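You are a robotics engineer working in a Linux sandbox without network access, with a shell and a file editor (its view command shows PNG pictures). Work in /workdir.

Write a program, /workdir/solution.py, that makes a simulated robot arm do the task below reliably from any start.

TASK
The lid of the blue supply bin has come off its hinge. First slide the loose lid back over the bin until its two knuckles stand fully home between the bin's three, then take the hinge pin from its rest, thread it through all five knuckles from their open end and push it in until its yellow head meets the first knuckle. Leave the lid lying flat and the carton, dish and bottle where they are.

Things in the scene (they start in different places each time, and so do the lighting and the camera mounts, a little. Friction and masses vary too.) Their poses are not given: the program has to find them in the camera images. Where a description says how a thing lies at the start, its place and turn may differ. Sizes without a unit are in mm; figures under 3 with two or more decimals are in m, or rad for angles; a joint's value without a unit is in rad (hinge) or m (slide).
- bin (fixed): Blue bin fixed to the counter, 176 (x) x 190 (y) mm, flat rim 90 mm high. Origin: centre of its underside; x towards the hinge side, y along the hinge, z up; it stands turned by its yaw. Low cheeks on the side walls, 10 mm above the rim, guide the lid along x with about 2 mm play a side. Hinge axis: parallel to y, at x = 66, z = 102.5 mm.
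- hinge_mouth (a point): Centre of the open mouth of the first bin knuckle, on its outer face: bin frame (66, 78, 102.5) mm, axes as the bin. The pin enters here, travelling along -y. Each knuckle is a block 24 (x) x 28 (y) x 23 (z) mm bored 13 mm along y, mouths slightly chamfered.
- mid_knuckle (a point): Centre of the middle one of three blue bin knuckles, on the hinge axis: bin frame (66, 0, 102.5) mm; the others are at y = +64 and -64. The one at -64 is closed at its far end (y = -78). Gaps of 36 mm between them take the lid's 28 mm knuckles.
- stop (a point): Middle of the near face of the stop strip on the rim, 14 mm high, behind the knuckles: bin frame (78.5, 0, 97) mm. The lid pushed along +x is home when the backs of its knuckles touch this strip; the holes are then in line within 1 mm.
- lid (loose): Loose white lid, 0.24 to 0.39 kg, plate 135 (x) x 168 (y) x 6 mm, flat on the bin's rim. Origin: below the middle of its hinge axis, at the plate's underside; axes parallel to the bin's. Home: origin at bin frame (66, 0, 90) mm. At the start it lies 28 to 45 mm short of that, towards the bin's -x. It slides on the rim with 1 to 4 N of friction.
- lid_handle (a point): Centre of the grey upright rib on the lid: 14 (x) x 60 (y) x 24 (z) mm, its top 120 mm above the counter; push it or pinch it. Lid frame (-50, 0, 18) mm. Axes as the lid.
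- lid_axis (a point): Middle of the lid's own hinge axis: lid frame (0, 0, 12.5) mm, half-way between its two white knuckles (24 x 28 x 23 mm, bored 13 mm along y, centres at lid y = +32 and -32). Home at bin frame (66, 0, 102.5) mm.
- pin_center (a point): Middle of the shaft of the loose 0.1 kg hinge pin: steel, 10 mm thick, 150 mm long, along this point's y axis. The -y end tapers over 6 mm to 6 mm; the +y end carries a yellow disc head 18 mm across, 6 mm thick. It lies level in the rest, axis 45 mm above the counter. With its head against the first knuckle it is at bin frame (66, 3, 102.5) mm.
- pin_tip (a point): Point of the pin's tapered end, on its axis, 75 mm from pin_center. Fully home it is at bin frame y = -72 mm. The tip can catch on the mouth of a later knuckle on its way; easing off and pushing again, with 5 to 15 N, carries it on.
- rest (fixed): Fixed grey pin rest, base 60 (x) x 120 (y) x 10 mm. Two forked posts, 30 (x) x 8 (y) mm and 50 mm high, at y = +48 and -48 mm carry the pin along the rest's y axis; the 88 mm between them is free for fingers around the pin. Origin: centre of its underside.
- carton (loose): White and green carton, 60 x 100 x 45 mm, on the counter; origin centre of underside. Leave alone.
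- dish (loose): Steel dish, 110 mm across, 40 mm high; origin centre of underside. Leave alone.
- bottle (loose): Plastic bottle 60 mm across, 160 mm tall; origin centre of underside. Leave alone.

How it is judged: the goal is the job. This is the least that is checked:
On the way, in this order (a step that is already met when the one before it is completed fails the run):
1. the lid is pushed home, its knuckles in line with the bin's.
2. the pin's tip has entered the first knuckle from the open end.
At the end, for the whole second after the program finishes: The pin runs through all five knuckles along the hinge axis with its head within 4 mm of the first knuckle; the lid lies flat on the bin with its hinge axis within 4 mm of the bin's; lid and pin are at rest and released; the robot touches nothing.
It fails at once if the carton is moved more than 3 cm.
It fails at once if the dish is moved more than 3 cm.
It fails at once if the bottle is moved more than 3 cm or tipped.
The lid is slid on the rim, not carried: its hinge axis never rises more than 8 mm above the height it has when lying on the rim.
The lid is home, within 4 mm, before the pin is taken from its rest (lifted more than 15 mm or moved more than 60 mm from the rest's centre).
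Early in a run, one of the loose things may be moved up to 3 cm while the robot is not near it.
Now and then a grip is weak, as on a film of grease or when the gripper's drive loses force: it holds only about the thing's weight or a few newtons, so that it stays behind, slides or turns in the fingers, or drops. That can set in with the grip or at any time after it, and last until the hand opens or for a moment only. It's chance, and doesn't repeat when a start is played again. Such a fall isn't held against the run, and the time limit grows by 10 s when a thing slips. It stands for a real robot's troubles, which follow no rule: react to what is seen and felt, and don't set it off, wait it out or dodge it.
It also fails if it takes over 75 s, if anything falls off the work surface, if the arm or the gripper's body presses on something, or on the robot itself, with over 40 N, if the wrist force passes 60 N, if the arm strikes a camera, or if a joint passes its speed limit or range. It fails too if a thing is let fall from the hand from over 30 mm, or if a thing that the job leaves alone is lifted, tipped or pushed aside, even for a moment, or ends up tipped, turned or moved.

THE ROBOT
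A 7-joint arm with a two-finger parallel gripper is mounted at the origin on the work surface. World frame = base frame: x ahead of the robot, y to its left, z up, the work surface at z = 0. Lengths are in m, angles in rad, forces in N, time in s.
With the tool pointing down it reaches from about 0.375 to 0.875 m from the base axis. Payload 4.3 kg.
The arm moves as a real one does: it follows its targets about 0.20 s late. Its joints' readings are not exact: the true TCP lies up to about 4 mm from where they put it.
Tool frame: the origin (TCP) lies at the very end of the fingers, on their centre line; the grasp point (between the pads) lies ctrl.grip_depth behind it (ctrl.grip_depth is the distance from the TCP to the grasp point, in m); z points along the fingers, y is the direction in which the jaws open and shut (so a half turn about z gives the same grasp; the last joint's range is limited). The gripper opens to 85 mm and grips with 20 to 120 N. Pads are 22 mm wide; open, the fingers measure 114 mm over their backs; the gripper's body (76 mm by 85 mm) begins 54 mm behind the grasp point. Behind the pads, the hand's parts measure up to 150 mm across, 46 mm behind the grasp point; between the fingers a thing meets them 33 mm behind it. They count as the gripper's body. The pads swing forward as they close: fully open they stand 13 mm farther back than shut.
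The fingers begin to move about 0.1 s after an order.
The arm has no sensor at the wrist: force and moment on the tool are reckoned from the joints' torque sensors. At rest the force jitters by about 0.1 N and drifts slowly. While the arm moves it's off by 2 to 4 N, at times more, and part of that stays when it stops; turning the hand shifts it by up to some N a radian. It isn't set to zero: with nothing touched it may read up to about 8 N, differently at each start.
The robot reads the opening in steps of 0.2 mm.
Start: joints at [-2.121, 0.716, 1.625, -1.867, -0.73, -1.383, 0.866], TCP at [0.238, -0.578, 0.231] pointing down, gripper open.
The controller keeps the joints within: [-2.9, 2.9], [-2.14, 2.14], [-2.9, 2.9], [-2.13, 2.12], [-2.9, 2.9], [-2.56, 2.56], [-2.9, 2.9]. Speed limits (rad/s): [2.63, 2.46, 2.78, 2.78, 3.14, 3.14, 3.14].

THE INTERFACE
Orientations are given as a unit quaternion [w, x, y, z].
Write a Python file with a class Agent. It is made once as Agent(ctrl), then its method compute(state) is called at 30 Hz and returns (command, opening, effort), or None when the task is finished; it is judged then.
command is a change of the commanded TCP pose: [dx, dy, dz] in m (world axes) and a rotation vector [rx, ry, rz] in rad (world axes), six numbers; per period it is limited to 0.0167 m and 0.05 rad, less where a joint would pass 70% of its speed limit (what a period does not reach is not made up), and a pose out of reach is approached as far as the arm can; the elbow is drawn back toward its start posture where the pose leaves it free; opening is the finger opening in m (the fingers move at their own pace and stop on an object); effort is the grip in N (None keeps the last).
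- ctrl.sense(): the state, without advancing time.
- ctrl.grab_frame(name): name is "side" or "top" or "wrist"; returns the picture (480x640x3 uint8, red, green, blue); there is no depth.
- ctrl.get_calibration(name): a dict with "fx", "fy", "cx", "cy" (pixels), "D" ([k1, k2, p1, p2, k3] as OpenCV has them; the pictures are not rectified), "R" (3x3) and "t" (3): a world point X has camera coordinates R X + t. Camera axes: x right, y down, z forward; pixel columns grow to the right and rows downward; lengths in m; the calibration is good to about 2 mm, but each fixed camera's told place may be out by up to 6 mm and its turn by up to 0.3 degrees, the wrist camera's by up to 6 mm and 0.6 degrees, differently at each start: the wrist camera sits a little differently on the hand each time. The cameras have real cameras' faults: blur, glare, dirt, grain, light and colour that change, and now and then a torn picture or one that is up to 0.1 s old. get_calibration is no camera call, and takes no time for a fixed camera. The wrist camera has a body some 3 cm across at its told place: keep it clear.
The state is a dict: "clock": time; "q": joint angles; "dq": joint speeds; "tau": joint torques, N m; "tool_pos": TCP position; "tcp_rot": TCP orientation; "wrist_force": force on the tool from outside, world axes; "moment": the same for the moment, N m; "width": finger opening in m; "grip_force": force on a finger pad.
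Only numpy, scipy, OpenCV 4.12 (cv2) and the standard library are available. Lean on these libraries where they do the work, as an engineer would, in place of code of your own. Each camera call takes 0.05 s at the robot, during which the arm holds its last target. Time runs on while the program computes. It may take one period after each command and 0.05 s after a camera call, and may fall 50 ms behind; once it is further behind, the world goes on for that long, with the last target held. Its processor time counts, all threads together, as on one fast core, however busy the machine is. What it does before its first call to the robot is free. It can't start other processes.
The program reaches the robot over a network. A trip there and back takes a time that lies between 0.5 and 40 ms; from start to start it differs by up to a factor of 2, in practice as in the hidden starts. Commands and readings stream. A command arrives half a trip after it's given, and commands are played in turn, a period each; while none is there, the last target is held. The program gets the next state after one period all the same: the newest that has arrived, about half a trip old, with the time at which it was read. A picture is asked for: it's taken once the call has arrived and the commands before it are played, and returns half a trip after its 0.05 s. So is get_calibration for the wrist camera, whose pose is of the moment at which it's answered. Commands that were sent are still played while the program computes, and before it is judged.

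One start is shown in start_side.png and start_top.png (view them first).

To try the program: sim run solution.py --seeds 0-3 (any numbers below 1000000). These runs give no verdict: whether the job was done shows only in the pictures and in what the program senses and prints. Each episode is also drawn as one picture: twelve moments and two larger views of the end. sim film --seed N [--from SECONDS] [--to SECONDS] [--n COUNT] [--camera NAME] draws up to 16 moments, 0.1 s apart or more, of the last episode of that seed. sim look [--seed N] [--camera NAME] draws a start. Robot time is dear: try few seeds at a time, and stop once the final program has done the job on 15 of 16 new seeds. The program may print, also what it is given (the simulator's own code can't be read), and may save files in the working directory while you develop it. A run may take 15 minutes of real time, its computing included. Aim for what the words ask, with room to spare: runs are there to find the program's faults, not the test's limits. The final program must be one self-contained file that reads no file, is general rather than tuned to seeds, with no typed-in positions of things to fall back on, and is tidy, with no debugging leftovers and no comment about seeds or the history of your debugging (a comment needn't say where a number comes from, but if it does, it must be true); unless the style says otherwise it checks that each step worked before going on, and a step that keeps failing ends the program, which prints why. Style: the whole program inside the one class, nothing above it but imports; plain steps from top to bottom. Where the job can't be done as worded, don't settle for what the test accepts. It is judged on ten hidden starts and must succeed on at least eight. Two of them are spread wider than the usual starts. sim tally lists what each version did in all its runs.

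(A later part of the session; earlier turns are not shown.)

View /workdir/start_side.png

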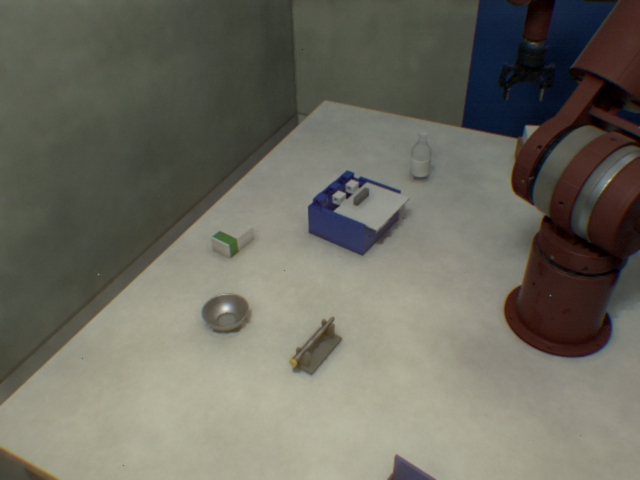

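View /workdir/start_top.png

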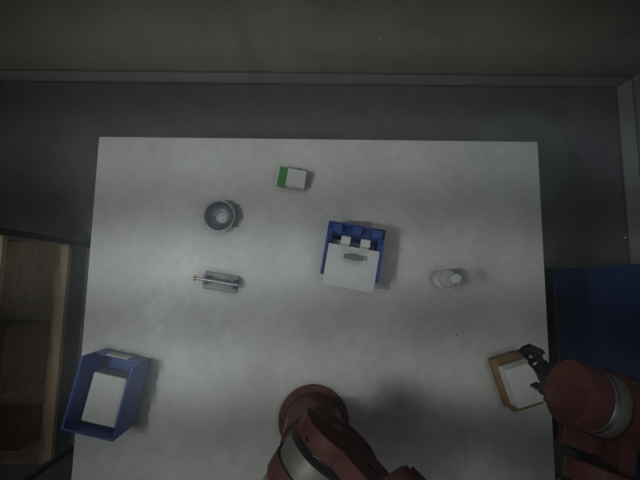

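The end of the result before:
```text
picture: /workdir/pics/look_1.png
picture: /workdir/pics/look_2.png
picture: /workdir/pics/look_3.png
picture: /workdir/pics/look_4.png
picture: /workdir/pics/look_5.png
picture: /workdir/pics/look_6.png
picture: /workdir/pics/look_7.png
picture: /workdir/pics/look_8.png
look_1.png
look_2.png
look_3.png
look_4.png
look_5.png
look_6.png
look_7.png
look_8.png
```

```bash
cd /workdir; python3 -c "
import cv2,numpy as np
im=[cv2.imread(f'pics/look_{i}.png') for i in range(1,9)]
print([i.shape for i in im])
im=[cv2.resize(i,(640,480)) for i in im]
cv2.imwrite('m.png',np.vstack([np.hstack(im[0:3]),np.hstack(im[3:6]),np.hstack(im[6:8]+[im[0]*0])]))"
```

View /workdir/m.png

```text
[(480, 640, 3), (480, 640, 3), (480, 640, 3), (480, 640, 3), (480, 640, 3), (480, 640, 3), (480, 640, 3), (480, 640, 3)]
```

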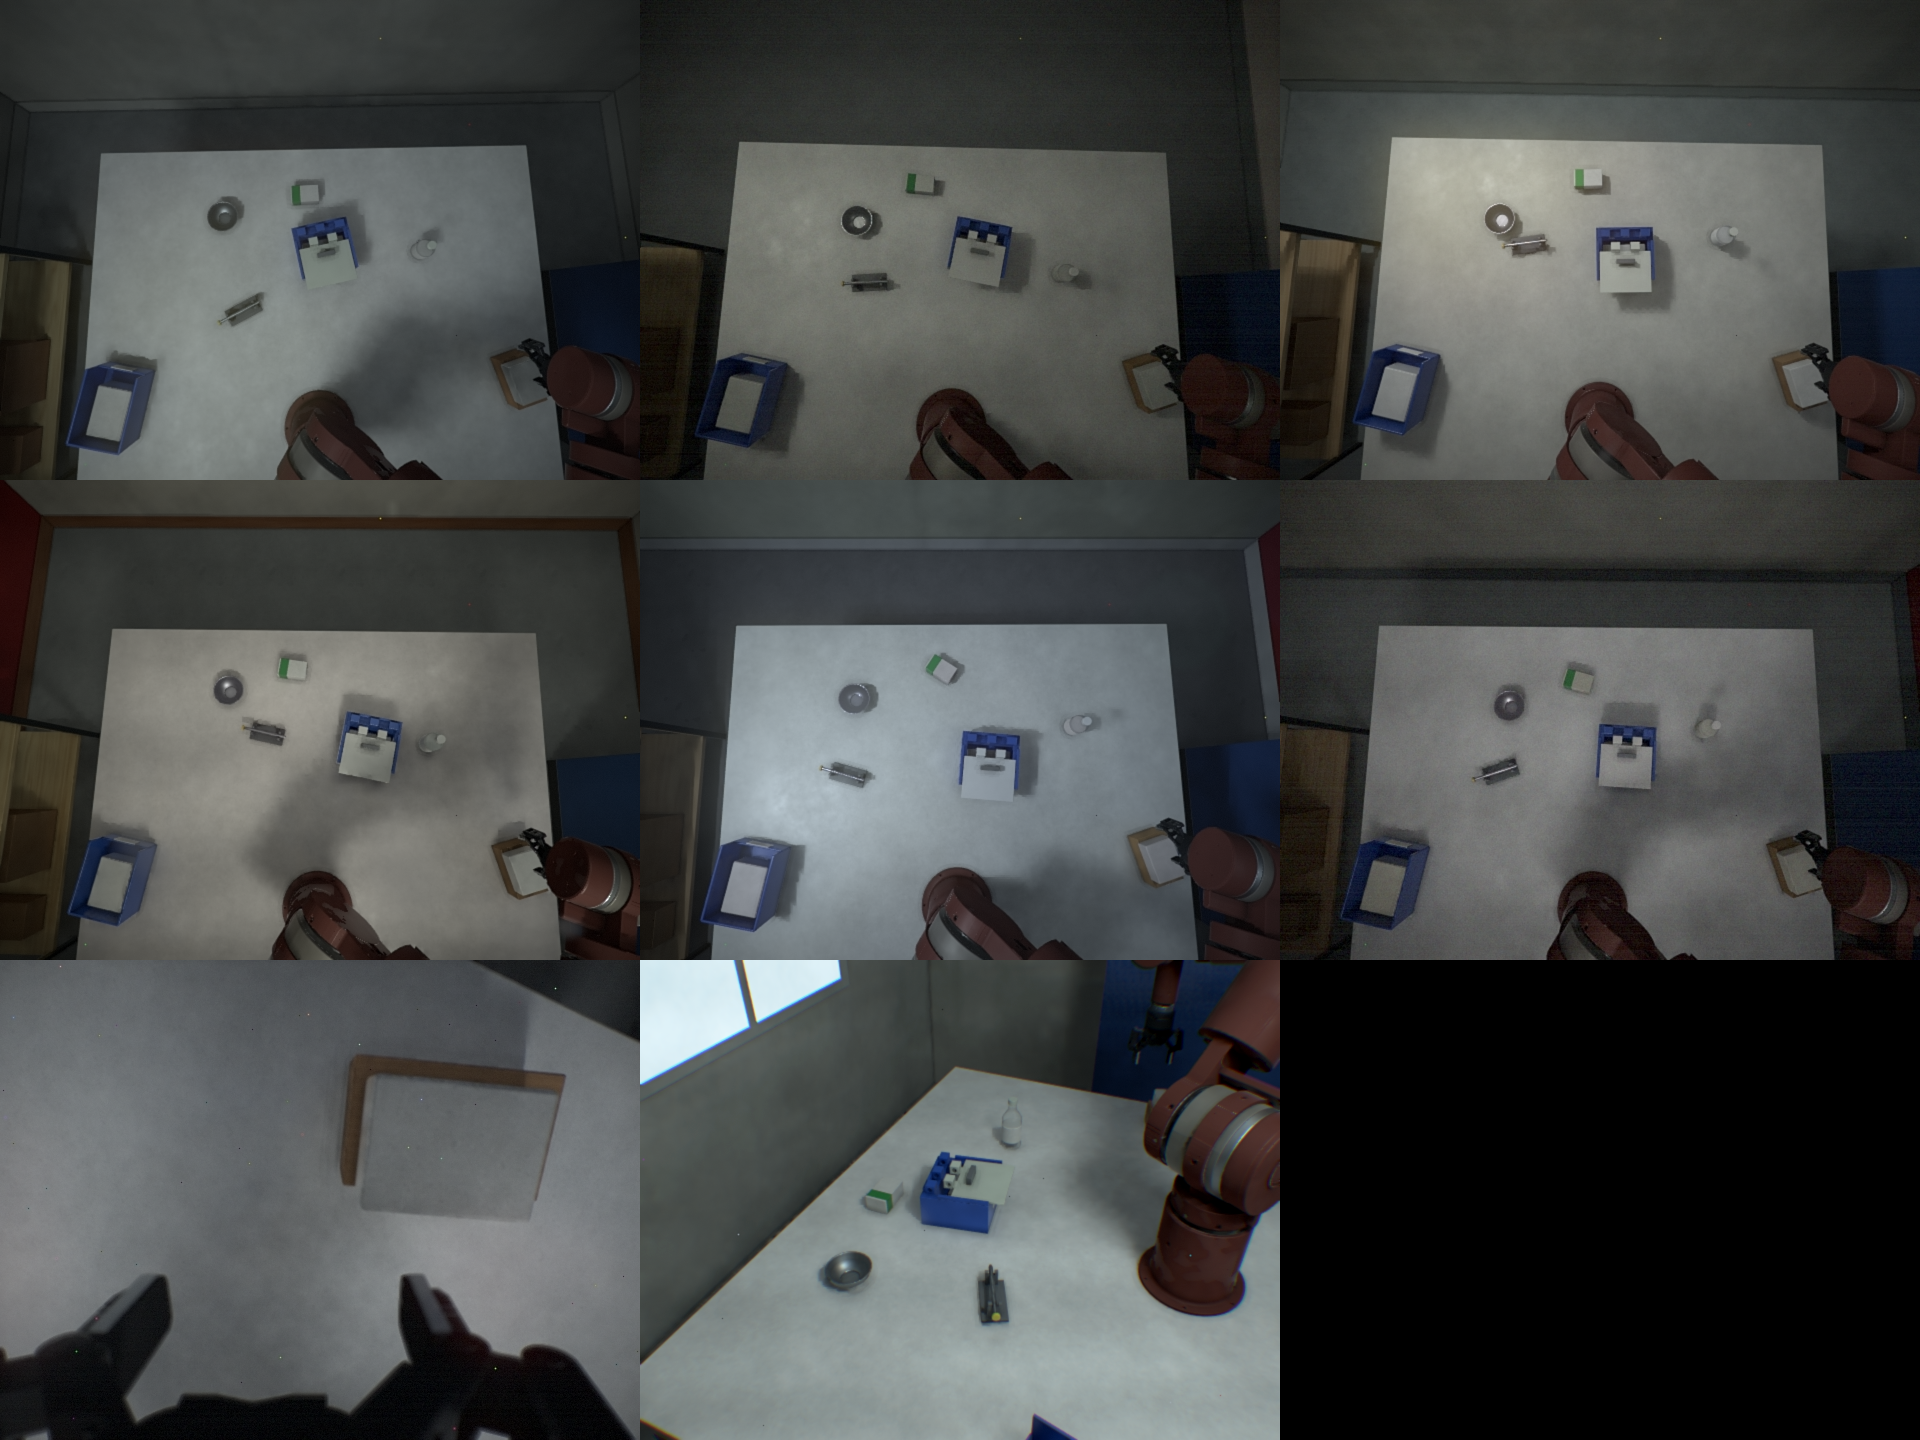

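```bash
cd /workdir; mkdir -p d; cat > probe.py <<'E'
import numpy as np, cv2, pickle, time
from scipy.spatial.transform import Rotation as Rot
class Agent:
    def __init__(s,c):
        s.c=c
    def compute(s,st):
        np.set_printoptions(precision=4,suppress=True)
        print(st, s.c.grip_depth, [a for a in dir(s.c) if a[0]!='_'])
        for n in ['top','side','wrist']:
            k=s.c.get_calibration(n); print(n,k); R=np.array(k['R']);t=np.array(k['t']);print('pos',-R.T@t)
        q=st['tcp_rot'];T=Rot.from_quat(q,scalar_first=True).as_matrix()
        print(T);print('cam in tool',T.T@(-R.T@t-st['tool_pos']));print(T.T@R.T)
        return None
E
sim run probe.py --seeds 1
```

```text
seed 1: ran (1.34 s)
  peaks (forces smoothed over 0.04 s; joint_speed as a share of its limit): {'wrist_N': 0.01, 'joint_speed': 0.0}
  printed:
    {'clock': 0.0, 'q': array([-2.1214,  0.7162,  1.6243, -1.8671, -0.7299, -1.3833,  0.8659]), 'dq': array([-0.0026, -0.0003,  0.0034,  0.0025,  0.002 ,  0.0022,  0.0015]), 'tau': array([  0.8891, -87.4528,  21.4884,  23.1592,  -1.1825,  -0.0853,
            -0.0487]), 'tool_pos': array([ 0.238 , -0.5777,  0.2309]), 'tcp_rot': array([-0.0003,  0.831 , -0.5563, -0.0002]), 'wrist_force': array([-0.3825, -2.6002, -0.5265]), 'moment': array([-0.0161, -0.0006, -0.0485]), 'grip_force': 0.0, 'width': 0.08547} 0.0187 ['PlanningError', 'get_calibration', 'grab_frame', 'grip_depth', 'sense']
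    top {'fx': 349.21333333333337, 'fy': 349.21333333333337, 'cx': 317.3733333333333, 'cy': 245.17999999999998, 'D': array([0., 0., 0., 0., 0.]), 'R': array([[-0.02  , -0.9998, -0.0037],
           [-0.9894,  0.0203, -0.1439],
           [ 0.1439,  0.0007, -0.9896]]), 't': array([0.0152, 0.6014, 1.1673])}
    pos [0.4273 0.0021 1.2417]
    side {'fx': 606.52, 'fy': 605.8133333333333, 'cx': 315.26, 'cy': 224.84666666666666, 'D': array([0., 0., 0., 0., 0.]), 'R': array([[-0.9048, -0.4255, -0.0177],
           [-0.2408,  0.5454, -0.8028],
           [ 0.3513, -0.7221, -0.596 ]]), 't': array([0.5405, 0.2131, 1.4033])}
    pos [0.0474 1.127  1.017 ]
    wrist {'fx': 392.68, 'fy': 392.18, 'cx': 327.41, 'cy': 243.48, 'D': array([-0.0549,  0.0611, -0.    ,  0.001 , -0.0206]), 'R': array([[-0.9243, -0.3817, -0.0007],
           [-0.3666,  0.8874,  0.2795],
           [-0.1061,  0.2586, -0.9602]]), 't': array([-0.0132,  0.5634,  0.5537])}
    pos [ 0.2531 -0.6482  0.3741]
    [[ 0.381  -0.9246  0.    ]
     [-0.9246 -0.381   0.0008]
     [-0.0007 -0.0003 -1.    ]]
    cam in tool [ 0.0709  0.0128 -0.1433]
    [[ 0.0008 -0.9604 -0.2788]
     [ 1.      0.0008 -0.0001]
     [ 0.0004 -0.2788  0.9604]]
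1 run
```

```bash
cd /workdir; cat > probe.py <<'E'
import numpy as np, cv2, pickle, time
from scipy.spatial.transform import Rotation as Rot
class Agent:
    def __init__(s,c):
        s.c=c; s.g=s.run(); s.w=0.085; s.log=[]; s.fr=[]
    def compute(s,st):
        s.st=st; s.log.append(dict(st,pc=getattr(s,'p',None)))
        try: d=next(s.g)
        except StopIteration:
            pickle.dump((s.fr,s.log),open(f'd/p_{int(time.time()*10)}.pkl','wb')); return None
        return d,s.w,60
    def down(s,yaw): # yaw of bin frame; tool x = -y
        return Rot.from_euler('z',yaw-np.pi/2)*Rot.from_euler('x',np.pi)
    def move(s,p,R,T):
        p0=s.p.copy();R0=s.R;rv=(R*R0.inv()).as_rotvec();n=int(T*30);a0=0
        for i in range(1,n+1):
            u=i/n;a=u*u*(3-2*u); s.p=p0+(p-p0)*a
            yield np.r_[(p-p0)*(a-a0),rv*(a-a0)];a0=a
        s.R=R
    def wait(s,T):
        for i in range(int(T*30)): yield np.zeros(6)
    def snap(s,n,tag):
        im=s.c.grab_frame(n);k=s.c.get_calibration(n);s.fr.append((tag,n,im,k,s.c.sense()));return im,k
    def back(s,k,uv,z):
        R=np.array(k['R']);c=-R.T@k['t'];d=np.c_[(uv[:,0]-k['cx'])/k['fx'],(uv[:,1]-k['cy'])/k['fy'],np.ones(len(uv))]@R
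        return c+d*((z-c[2])/d[:,2:])
    def run(s):
        np.set_printoptions(precision=4,suppress=True)
        s.p=s.st['tool_pos'].copy();s.R=Rot.from_quat(s.st['tcp_rot'],scalar_first=True)
        im,k=s.snap('top','start');f=cv2.GaussianBlur(im,(0,0),1).astype(float)
        v,u=np.nonzero((f[...,2]>1.5*f[...,0]+8)&(f[...,2]>1.3*f[...,1]));X=s.back(k,np.c_[u,v],0.09)
        X=X[(X[:,0]>.3)&(X[:,0]<.85)&(abs(X[:,1])<.35)]
        (cx,cy),_,a=cv2.minAreaRect(X[:,:2].astype('f4'));yaw=np.radians((a+45)%90-45);print(cx,cy,yaw)
        im,k=s.snap('side','start');f=cv2.GaussianBlur(im,(0,0),1.5).astype(float)
        y=(np.minimum(f[...,0],f[...,1])-f[...,2]);v,u=np.mgrid[:480,:640];X=s.back(k,np.c_[u.ravel(),v.ravel()],0.045)
        ok=(X[:,0]>.25)&(X[:,0]<.85)&(X[:,1]>0)&(X[:,1]<.55);h=X[np.argmax(y.ravel()*ok)];print('head',h)
        B=Rot.from_euler('z',yaw);o=np.array([cx,cy,0])
        def go(p,R,T,tag):
            yield from s.move(p,R,T); yield from s.wait(.6); s.snap('wrist',tag)
            print(tag,s.st['clock'],s.st['q'],s.st['tool_pos']-s.p,(Rot.from_quat(s.st['tcp_rot'],scalar_first=True)*R.inv()).as_rotvec(),s.st['wrist_force'])
        yield from s.move(s.p+[0,0,.03],s.R,.4)
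        yield from go(o+B.apply([0.02,0.03,.24]),s.down(yaw),3,'bin_hi')
        yield from go(o+B.apply([0.03,0.05,.17]),s.down(yaw),1,'bin_lo')
        s.w=0.0
        yield from go(o+B.apply([0.066,0.16,.14]),s.down(yaw),1.5,'mouth')
        s.snap('side','mouth')
        s.w=0.085
        yield from go(o+B.apply([0.066,0.16,.2]),s.down(yaw),1,'mouth_hi')
        yield from go(np.array([h[0],h[1]-.05,.18]),s.down(0),2,'rest_hi')
        s.w=0.04
        yield from go(np.array([h[0],h[1]-.05,.11]),s.down(0),1,'rest_lo')
        yield from go(np.array([h[0],h[1]-.07,.11]),s.down(-.6),1,'rest_lo2')
E
sim run probe.py --seeds 1-3
cat > show.py <<'E'
import sys,pickle,cv2,numpy as np
fr,log=pickle.load(open(sys.argv[1],'rb'))[:2]
im=[cv2.putText(f[2][...,::-1].copy(),f"{i} {f[0]} {f[4]['clock']:.1f}",(5,20),0,.6,(0,255,0),1) for i,f in enumerate(fr)]
if len(sys.argv)>2: im=[im[int(i)] for i in sys.argv[2].split(',')]
while len(im)%3: im.append(im[0]*0)
cv2.imwrite('m.png',np.vstack([np.hstack(im[i:i+3]) for i in range(0,len(im),3)]))
E
python3 show.py $(ls d/*|head -1) 1,2,3,4,5,6,7,8,9
```

View /workdir/m.png

```text
seed 1: ran (17.6 s)
  peaks (forces smoothed over 0.04 s; joint_speed as a share of its limit): {'wrist_N': 0.92, 'joint_speed': 0.7}
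  printed:
    0.5972899794578552 -0.018021568655967712 0.18253773829069544
    head [0.348  0.3295 0.045 ]
    bin_hi 4.1583 [-0.8719  0.5692  1.4673 -1.8671 -0.5981 -1.2668  2.1634] [0.0003 0.0013 0.0011] [-0.0009 -0.0012  0.002 ] [-0.9446 -0.797  -2.0317]
    bin_lo 5.8917 [-0.7968  0.6979  1.4217 -1.9343 -0.7512 -1.2011  2.2942] [0.0004 0.0003 0.0003] [-0.001  -0.0007 -0.    ] [-1.5751 -2.0212 -0.0565]
    mouth 8.125 [-0.572   0.8153  1.3996 -1.8635 -0.8584 -1.2488  2.489 ] [0.0002 0.0017 0.0008] [-0.0006 -0.0007  0.0022] [ 0.2052 -2.1687  0.7534]
    mouth_hi 9.95 [-0.6206  0.7581  1.5021 -1.8128 -0.7804 -1.3499  2.4574] [-0.0001  0.0001  0.0014] [-0.0009 -0.0002  0.0009] [-1.4369 -2.1347 -1.0233]
    rest_hi 12.6833 [ 0.4332  0.2603  0.418  -2.1243 -0.1485 -0.7854  2.5135] [ 0.005  -0.0031  0.0009] [-0.0011  0.0008  0.0015] [-1.1891 -1.2121  2.0141]
    rest_lo 14.4167 [ 0.6404  0.4268  0.1712 -2.1243 -0.124  -0.6021  2.4671] [ 0.0042 -0.0026  0.0003] [-0.0015  0.0021  0.0027] [-1.5468 -1.7072 -0.3303]
    rest_lo2 16.15 [ 0.7858  0.469  -0.0554 -2.0745  0.0483 -0.6013  2.8617] [ 0.0035 -0.0016 -0.0003] [0.0003 0.0031 0.0057] [-3.8326 -3.0704 -0.6789]
seed 2: ran (17.46 s)
  peaks (forces smoothed over 0.04 s; joint_speed as a share of its limit): {'wrist_N': 0.84, 'joint_speed': 0.47}
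  printed:
    0.6051384210586548 -0.08741588890552521 -0.1811651284201118
    head [0.4734 0.3808 0.045 ]
    bin_hi 4.15 [-0.9675  0.631   1.4748 -1.8062 -0.6514 -1.3246  2.4184] [0.0007 0.0011 0.0012] [-0.0005 -0.001   0.0015] [ 0.0734 -2.4458 -1.7659]
    bin_lo 5.8667 [-0.9022  0.7699  1.4455 -1.8585 -0.8063 -1.2763  2.5348] [0.0014 0.0027 0.0007] [ 0.0015 -0.003   0.0027] [-0.8495 -1.9189 -0.7219]
    mouth 8.0833 [-0.6643  0.9096  1.3945 -1.6973 -0.9205 -1.3567  2.652 ] [-0.0003 -0.0013  0.    ] [-0.0023  0.0011 -0.0009] [-0.6108 -1.1173 -1.8966]
    mouth_hi 9.8833 [-0.6837  0.8451  1.4583 -1.6413 -0.8479 -1.4408  2.6168] [-0.     -0.0002  0.0005] [-0.0009  0.0004  0.0005] [-1.3048 -1.377  -2.3279]
    rest_hi 12.6 [-0.1825  0.506   1.2303 -2.0043 -0.5613 -1.0334  2.8876] [-0.0003 -0.002  -0.0001] [-0.0026  0.0011 -0.0004] [-0.0146 -2.1141 -3.2075]
    rest_lo 14.3083 [-0.0048  0.5809  0.9695 -2.0215 -0.6324 -0.8716  2.8909] [0.0004 0.0002 0.0007] [ 0.0001  0.0001 -0.0005] [ 0.3479  0.2973 -2.5735]
    rest_lo2 16.025 [ 0.6094  0.6081  0.0847 -1.7659 -0.0682 -0.7696  2.894 ] [-0.0003  0.0011  0.0005] [ 0.0012 -0.0001  0.0048] [-1.7395 -0.6549 -0.3841]
seed 3: ran (17.62 s)
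  peaks (forces smoothed over 0.04 s; joint_speed as a share of its limit): {'wrist_N': 0.84, 'joint_speed': 0.5}
  printed:
    0.5986779928207397 -0.07763758301734924 0.022079376022762866
    head [0.5786 0.3397 0.045 ]
    bin_hi 4.1667 [-0.9755  0.607   1.4982 -1.8494 -0.6324 -1.302   2.2454] [0.0004 0.0014 0.001 ] [-0.0009 -0.0007  0.0024] [-0.0525 -0.1197  1.0202]
    bin_lo 5.9 [-0.901   0.7349  1.4495 -1.911  -0.7815 -1.2405  2.3661] [0.0006 0.0007 0.0003] [-0.0005 -0.001   0.0004] [ 1.623  -0.2028 -0.5892]
    mouth 8.1333 [-0.6714  0.8559  1.4154 -1.8173 -0.8883 -1.2956  2.5373] [0.0001 0.0001 0.0003] [-0.0017  0.0004  0.0004] [-0.0138 -1.8142  0.0277]
    mouth_hi 9.9583 [-0.7069  0.7934  1.4999 -1.7642 -0.8096 -1.3863  2.5018] [ 0.0001 -0.0001  0.0009] [-0.0013 -0.0002  0.001 ] [0.9832 0.1032 0.7128]
    rest_hi 12.6917 [-0.3643  0.745   1.4266 -1.8382 -0.7763 -1.2795  2.8586] [ 0.0002 -0.0008  0.0004] [-0.001   0.0003 -0.0005] [ 0.0357 -1.3993 -0.0919]
    rest_lo 14.425 [-0.2828  0.7968  1.2634 -1.879  -0.8489 -1.1395  2.8761] [ 0.0004 -0.      0.0008] [-0.0002 -0.0002 -0.0002] [ 1.2378 -0.5852  0.374 ]
    rest_lo2 16.1583 [ 0.3004  0.6717  0.3266 -1.6309 -0.2608 -0.8832  2.894 ] [-0.0007  0.001   0.0004] [-0.0002  0.001   0.0044] [ 0.1387 -1.9951 -0.364 ]
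seed 1 drawn, picture: /workdir/pics/film_4_1.png
seed 2 drawn, picture: /workdir/pics/film_4_2.png
seed 3 drawn, picture: /workdir/pics/film_4_3.png
3 run
```

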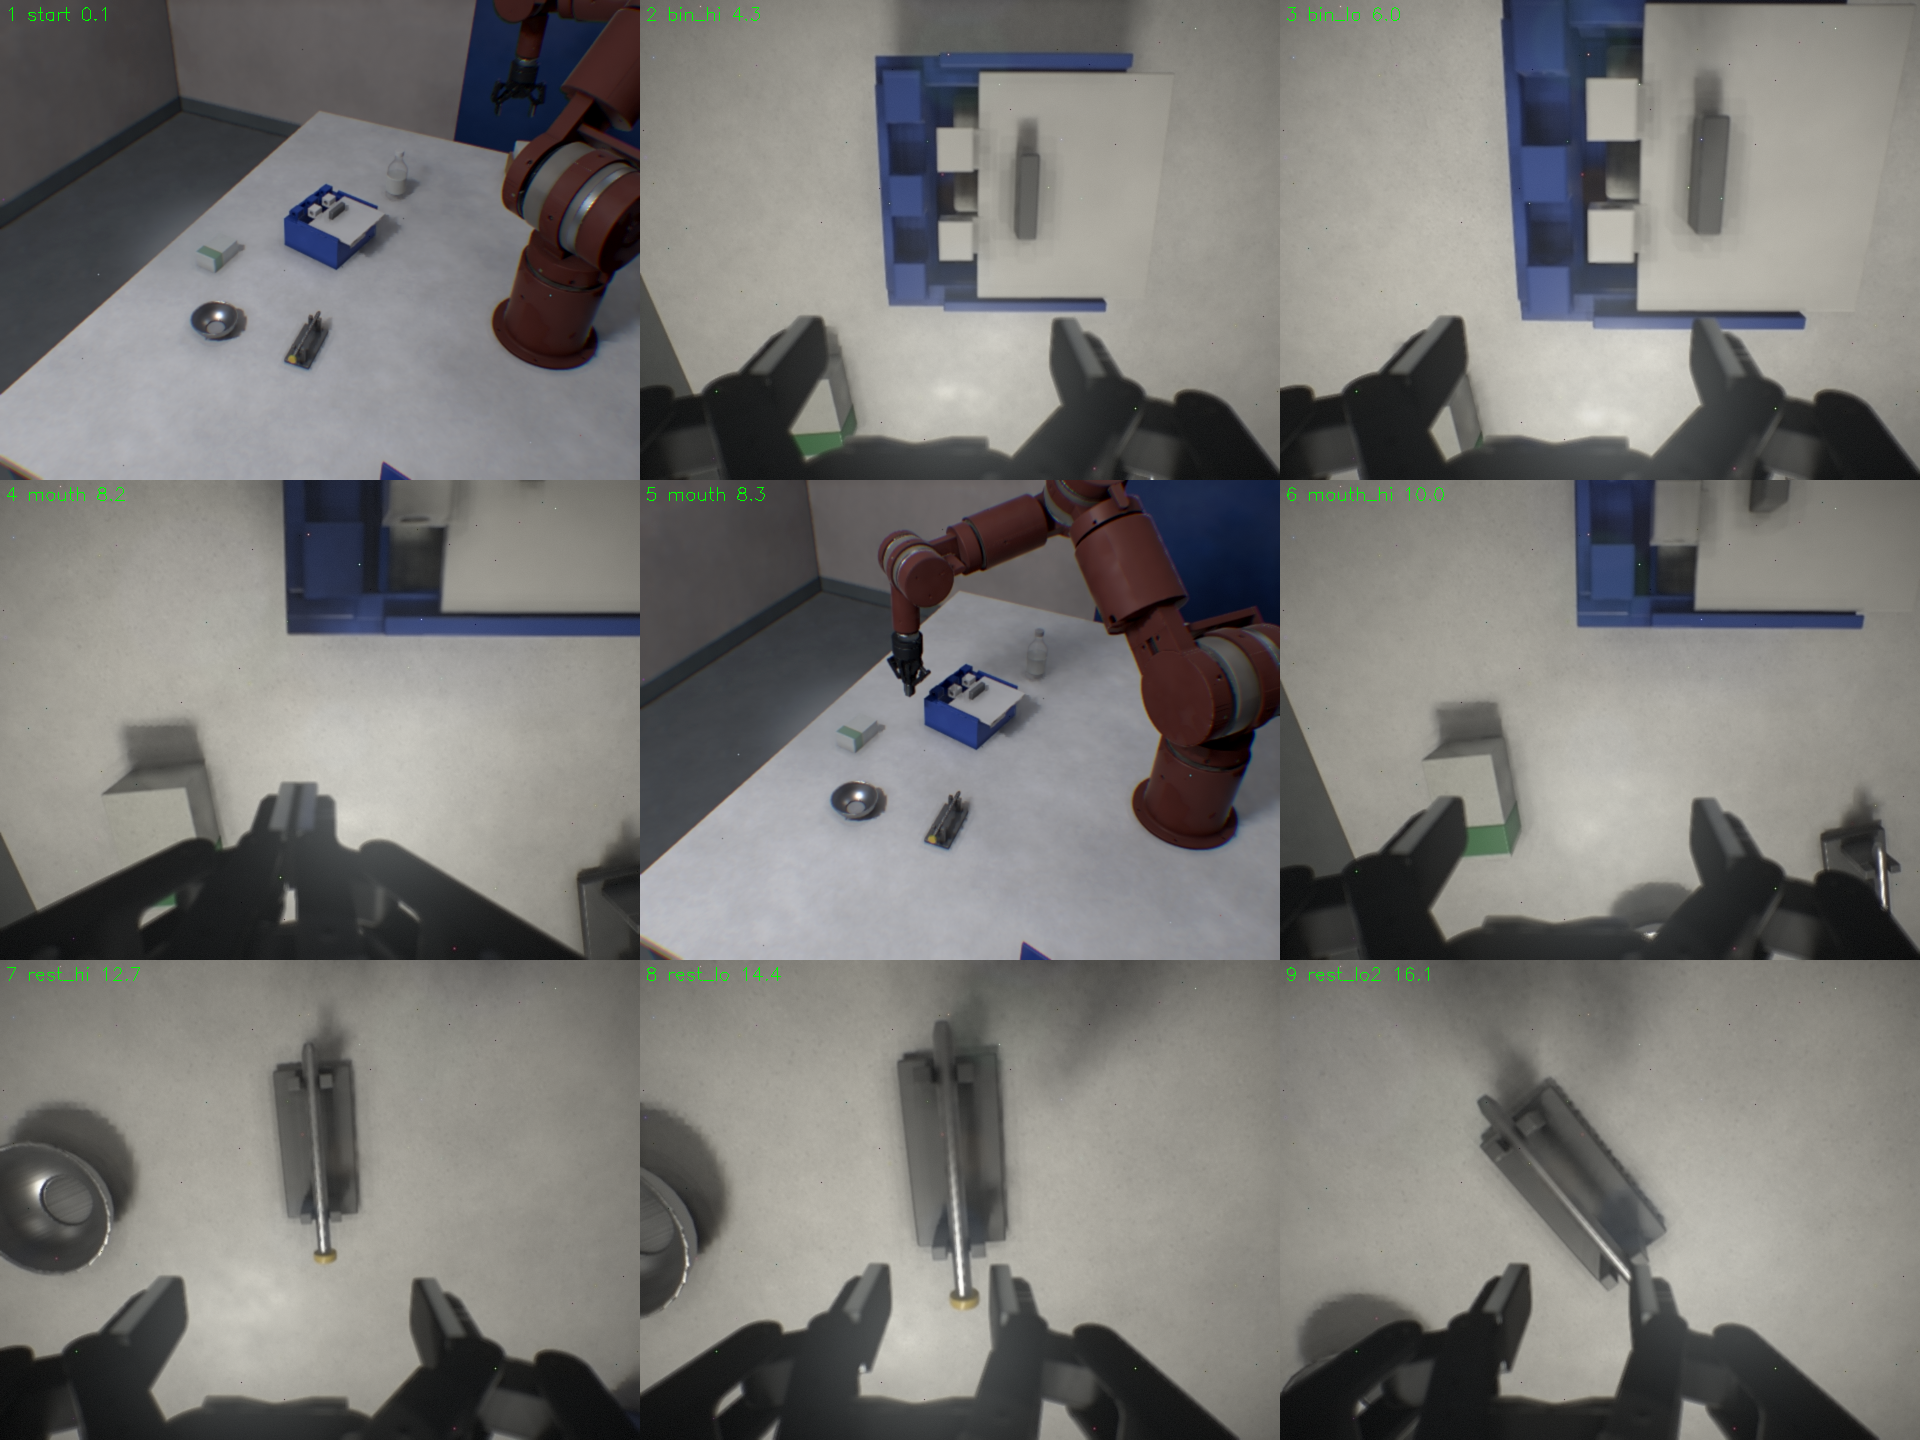

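```bash
cd /workdir; python3 - <<'E'
import pickle,glob,cv2,numpy as np
fs=sorted(glob.glob('d/*'))
rows=[]
for f in fs:
    fr,_=pickle.load(open(f,'rb'))
    r=[]
    for i,(x,y) in ((2,(200,20)),(3,(200,0))):
        r.append(cv2.resize(fr[i][2][y:y+340,x:x+400,::-1],None,fx=2,fy=2,interpolation=cv2.INTER_CUBIC))
    rows.append(np.hstack(r))
cv2.imwrite('m.png',np.vstack(rows))
rows=[]
for f in fs:
    fr,_=pickle.load(open(f,'rb'))
    rows.append(np.hstack([fr[i][2][...,::-1] for i in (4,7,8)]))
cv2.imwrite('m2.png',np.vstack(rows))
E
```

View /workdir/m.png

View /workdir/m2.png

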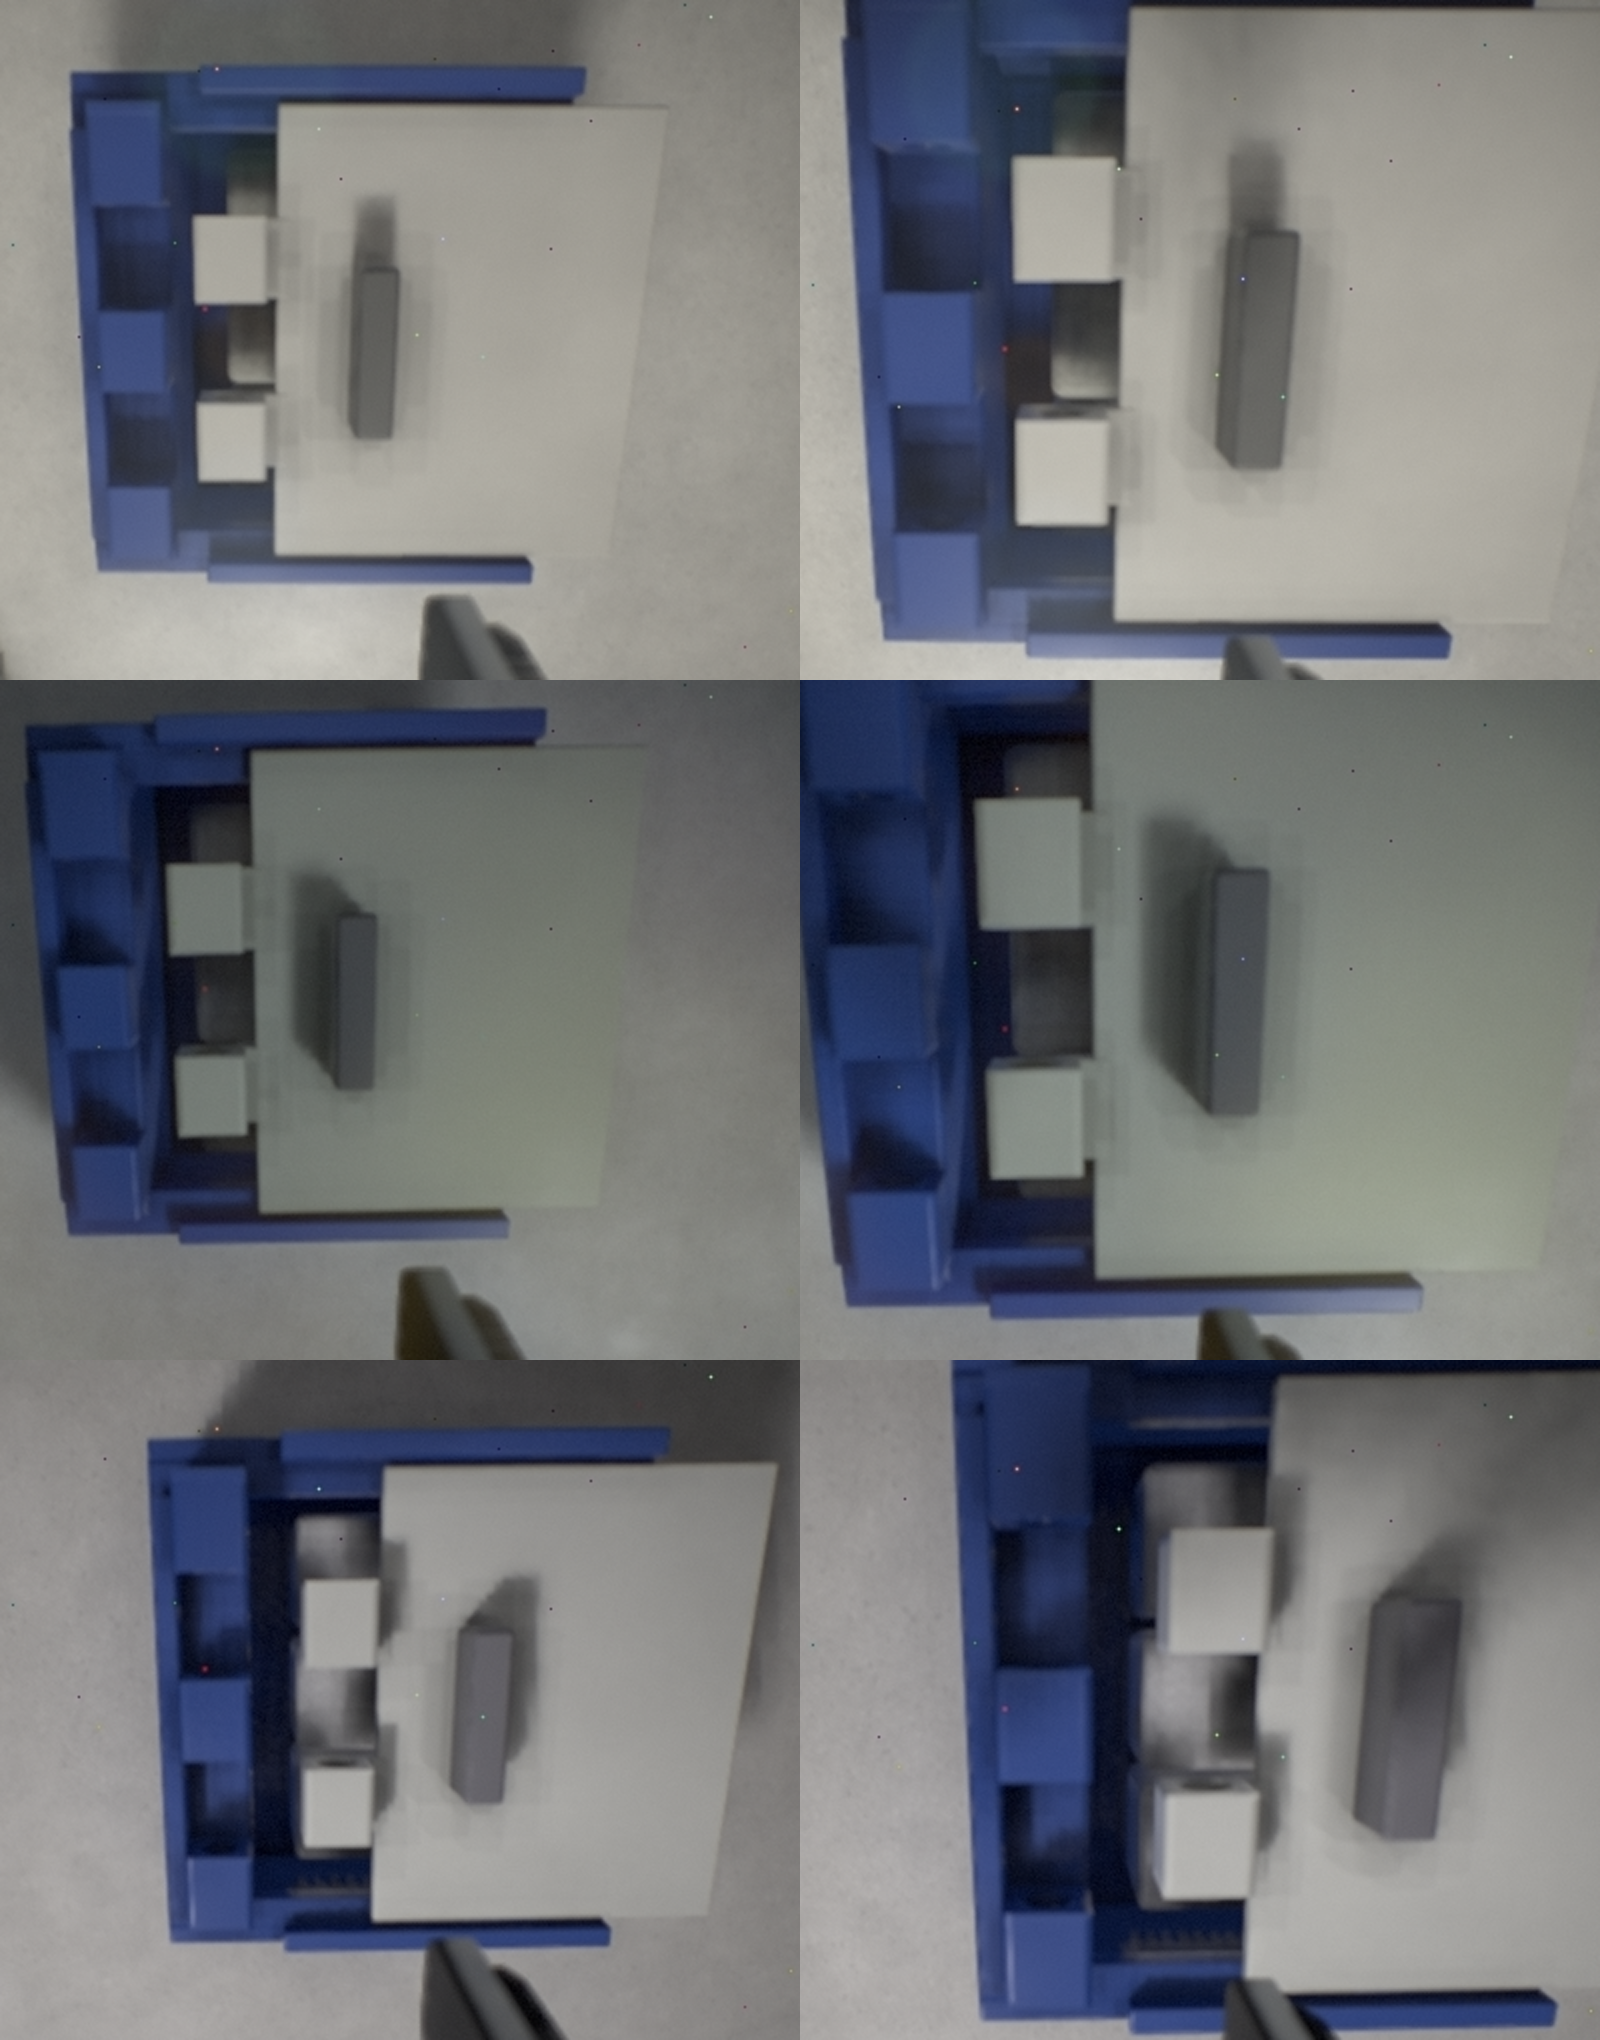

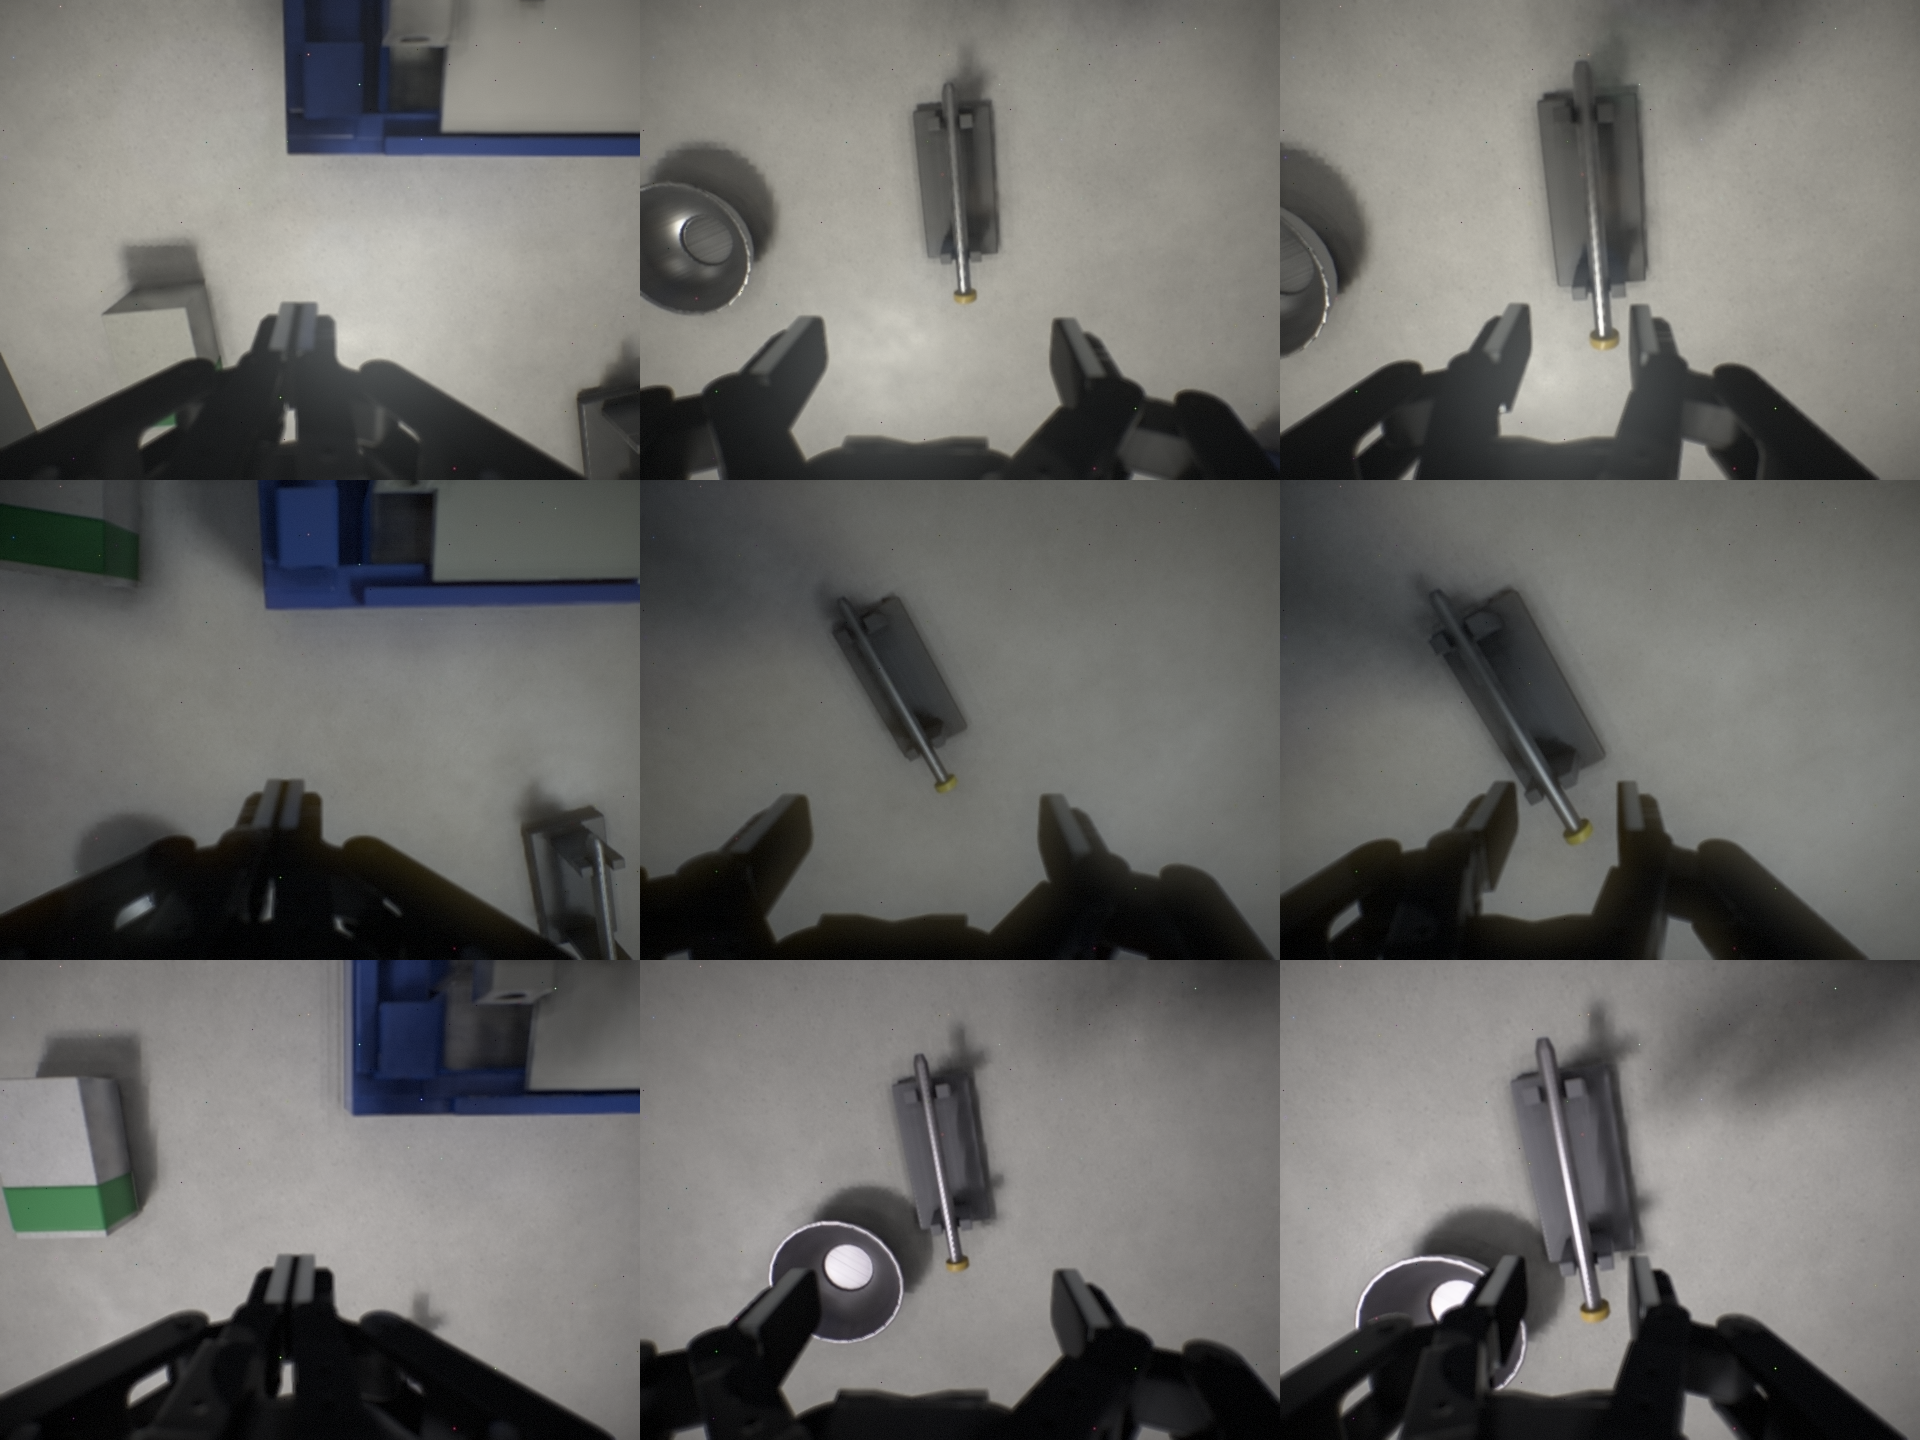

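```bash
cd /workdir; cat > fit0.py <<'E'
import pickle,glob,cv2,numpy as np
from scipy.spatial.transform import Rotation as Rot
from scipy.optimize import least_squares
from scipy.ndimage import map_coordinates
np.set_printoptions(precision=2,suppress=True,linewidth=170)
def proj(k,X,c):
    P=Rot.from_rotvec(c[:3]).apply(X@np.array(k['R']).T+k['t'])+c[3:6]
    K=np.array([[k['fx'],0,k['cx']],[0,k['fy'],k['cy']],[0,0,1]])
    return cv2.projectPoints(P,np.zeros(3),np.zeros(3),K,np.array(k['D']))[0][:,0]
def back(k,uv,z):
    K=np.array([[k['fx'],0,k['cx']],[0,k['fy'],k['cy']],[0,0,1]])
    n=cv2.undistortPoints(uv.astype('f8')[:,None],K,np.array(k['D']))[:,0]
    R=np.array(k['R']);c=-R.T@k['t'];d=np.c_[n,np.ones(len(n))]@R
    return c+d*((z-c[2])/d[:,2:])
# name, lid?, a, b, dir toward non-blue
E=[('ch+',0,(-80,95,100),(30,95,100),(0,1,0)),('ch-',0,(-80,-95,100),(30,-95,100),(0,-1,0)),
('rim+',0,(48,95,90),(84,95,90),(0,1,0)),('rim-',0,(48,-95,90),(84,-95,90),(0,-1,0)),
('strip',0,(86.5,-70,104),(86.5,70,104),(1,0,0)),('bk+',0,(88,85,90),(88,92,90),(1,0,0)),('bk-',0,(88,-85,90),(88,-92,90),(1,0,0)),
('end+',0,(-88,88,100),(-88,93,100),(-1,0,0)),('end-',0,(-88,-88,100),(-88,-93,100),(-1,0,0)),
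('pl+',1,(-15,55,6),(-15,80,6),(-1,0,0)),('pl-',1,(-15,-55,6),(-15,-80,6),(-1,0,0)),
('ls+',1,(-20,84,6),(-100,84,6),(0,-1,0)),('ls-',1,(-20,-84,6),(-100,-84,6),(0,1,0)),
('k+x',1,(12,21,24),(12,43,24),(-1,0,0)),('k-x',1,(12,-21,24),(12,-43,24),(-1,0,0)),
('k+y',1,(-9,46,24),(9,46,24),(0,-1,0)),('k-y',1,(-9,-46,24),(9,-46,24),(0,1,0))]
for f in sorted(glob.glob('d/p_*')):
  fr,_=pickle.load(open(f,'rb'));out=[]
  for vi in (2,3):
    im,k=fr[vi][2:4];g=cv2.GaussianBlur(cv2.medianBlur(im,3).astype('f4'),(0,0),.8)
    blue=(g[...,2]-g[...,0])/(g[...,2]+g[...,0]+20)
    if vi==2:
        m=cv2.morphologyEx((blue>.2).astype('u1'),cv2.MORPH_OPEN,np.ones((3,3)));n,l,st,_=cv2.connectedComponentsWithStats(m);v,u=np.nonzero(l==1+np.argmax(st[1:,4]))
        (cx,cy),sz,a=cv2.minAreaRect(back(k,np.c_[u,v],.097)[:,:2].astype('f4'));yaw=np.radians((a+45)%90-45);print(sz)
        p=np.r_[np.zeros(6),-.038,0,0]
    pts=[];nn=[];lid=[];idx=[]
    for i,e in enumerate(E):
        n=max(3,int(np.linalg.norm(np.subtract(e[2],e[3]))/2.5));pts+=list(np.linspace(e[2],e[3],n)/1e3);nn+=[e[4]]*n;lid+=[e[1]]*n;idx+=[i]*n
    pts,nn,lid,idx=map(np.array,(pts,nn,lid,idx))
    def W(p,P):
        P=np.where(lid[:,None]>0,Rot.from_euler('z',p[8]).apply(P)+[.066+p[6],p[7],.09],P)
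        return Rot.from_euler('z',yaw).apply(P)+[cx,cy,0]
    for ch,r in ((-blue,16),(-blue,6),(g[...,0],3),(g[...,0],2.5)):
        uv=proj(k,W(p,pts),p);t=proj(k,W(p,pts+1e-3*np.cross(nn,[0,0,1])),p)-uv;n=np.c_[-t[:,1],t[:,0]];n/=np.linalg.norm(n,axis=1)[:,None]
        n*=np.sign(((proj(k,W(p,pts+1e-3*nn),p)-uv)*n).sum(1))[:,None]
        s=np.arange(-r,r+.01,.25);Q=uv[:,None]+n[:,None]*s[:,None];pr=map_coordinates(ch,[Q[...,1],Q[...,0]],order=3,cval=np.nan if 0 else 0,mode='nearest')
        gr=np.gradient(pr,axis=1);j=gr.argmax(1);ok=(j>0)&(j<len(s)-1)&(uv[:,1]>3)&(uv[:,1]<477);obs=uv+n*s[j][:,None]
        res=lambda p:((proj(k,W(p,pts),p)-obs)*n).sum(1)
        p=least_squares(lambda p:np.r_[res(p)[ok],p[:3]/.02],p,loss='soft_l1',f_scale=.5,x_scale=.01).x
    r=res(p);print(f[-8:],vi,'rot deg',np.degrees(p[:3]),'t',p[3:6]*1e3,'lid',p[6:8]*1e3,np.degrees(p[8]))
    print('   ',' '.join(f"{e[0]}:{np.median(r[ok&(idx==i)]) if (ok&(idx==i)).any() else 9:.2f}" for i,e in enumerate(E)))
E
python3 fit0.py
```

```text
(0.17838120460510254, 0.17410479485988617)
2769.pkl 2 rot deg [-0.52  0.41  0.25] t [-2.83  1.42  2.84] lid [-34.75   0.63] -0.07539451781576482
    ch+:-0.00 ch-:-0.02 rim+:0.01 rim-:0.19 strip:0.06 bk+:-0.79 bk-:-0.59 end+:1.41 end-:0.02 pl+:-0.60 pl-:-0.74 ls+:-0.06 ls-:-0.02 k+x:1.22 k-x:1.43 k+y:1.44 k-y:0.57
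2769.pkl 3 rot deg [ 1.18 -0.43  0.3 ] t [2.82 8.37 0.05] lid [-33.21   0.95] 0.2604739804918638
    ch+:0.05 ch-:9.00 rim+:-0.21 rim-:9.00 strip:0.02 bk+:-0.79 bk-:9.00 end+:9.00 end-:9.00 pl+:-1.14 pl-:-0.66 ls+:-0.13 ls-:9.00 k+x:1.09 k-x:1.27 k+y:0.05 k-y:-0.31
(0.17526717483997345, 0.19129492342472076)
2770.pkl 2 rot deg [-0.65  0.11 -0.58] t [ 0.95 -3.45 -0.53] lid [-39.74   0.18] -0.024559690783371644
    ch+:-0.01 ch-:-0.12 rim+:-0.06 rim-:0.28 strip:0.01 bk+:-0.56 bk-:-0.73 end+:0.96 end-:0.40 pl+:-0.60 pl-:-0.84 ls+:-0.04 ls-:-0.06 k+x:1.29 k-x:1.52 k+y:1.02 k-y:0.80
2770.pkl 3 rot deg [-2.92  2.66 -0.93] t [ -7.83 -11.59  -5.39] lid [-39.33   3.7 ] -0.7669352344761423
    ch+:0.02 ch-:9.00 rim+:-0.04 rim-:9.00 strip:0.01 bk+:-2.11 bk-:9.00 end+:-0.01 end-:9.00 pl+:-0.22 pl-:-0.87 ls+:9.00 ls-:9.00 k+x:-0.01 k-x:0.81 k+y:-0.19 k-y:-0.23
(0.17618602514266968, 0.19206982851028442)
2771.pkl 2 rot deg [-0.53  0.08 -0.12] t [-1.51 -2.95 -1.71] lid [-43.13   0.14] -0.1791630548073901
    ch+:0.20 ch-:0.01 rim+:-0.16 rim-:0.33 strip:-0.00 bk+:-0.30 bk-:-0.13 end+:1.17 end-:-0.18 pl+:-0.61 pl-:-0.73 ls+:0.08 ls-:0.04 k+x:1.16 k-x:1.55 k+y:1.18 k-y:0.81
2771.pkl 3 rot deg [ 2.11 -1.09 -0.32] t [ 3.74 10.49 -4.44] lid [-39.63  -0.6 ] -0.7983368568177479
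    ch+:-0.06 ch-:9.00 rim+:-0.12 rim-:9.00 strip:-0.02 bk+:0.24 bk-:9.00 end+:-0.49 end-:9.00 pl+:1.12 pl-:-0.24 ls+:-0.09 ls-:9.00 k+x:-0.23 k-x:2.88 k+y:-0.00 k-y:-0.11
```

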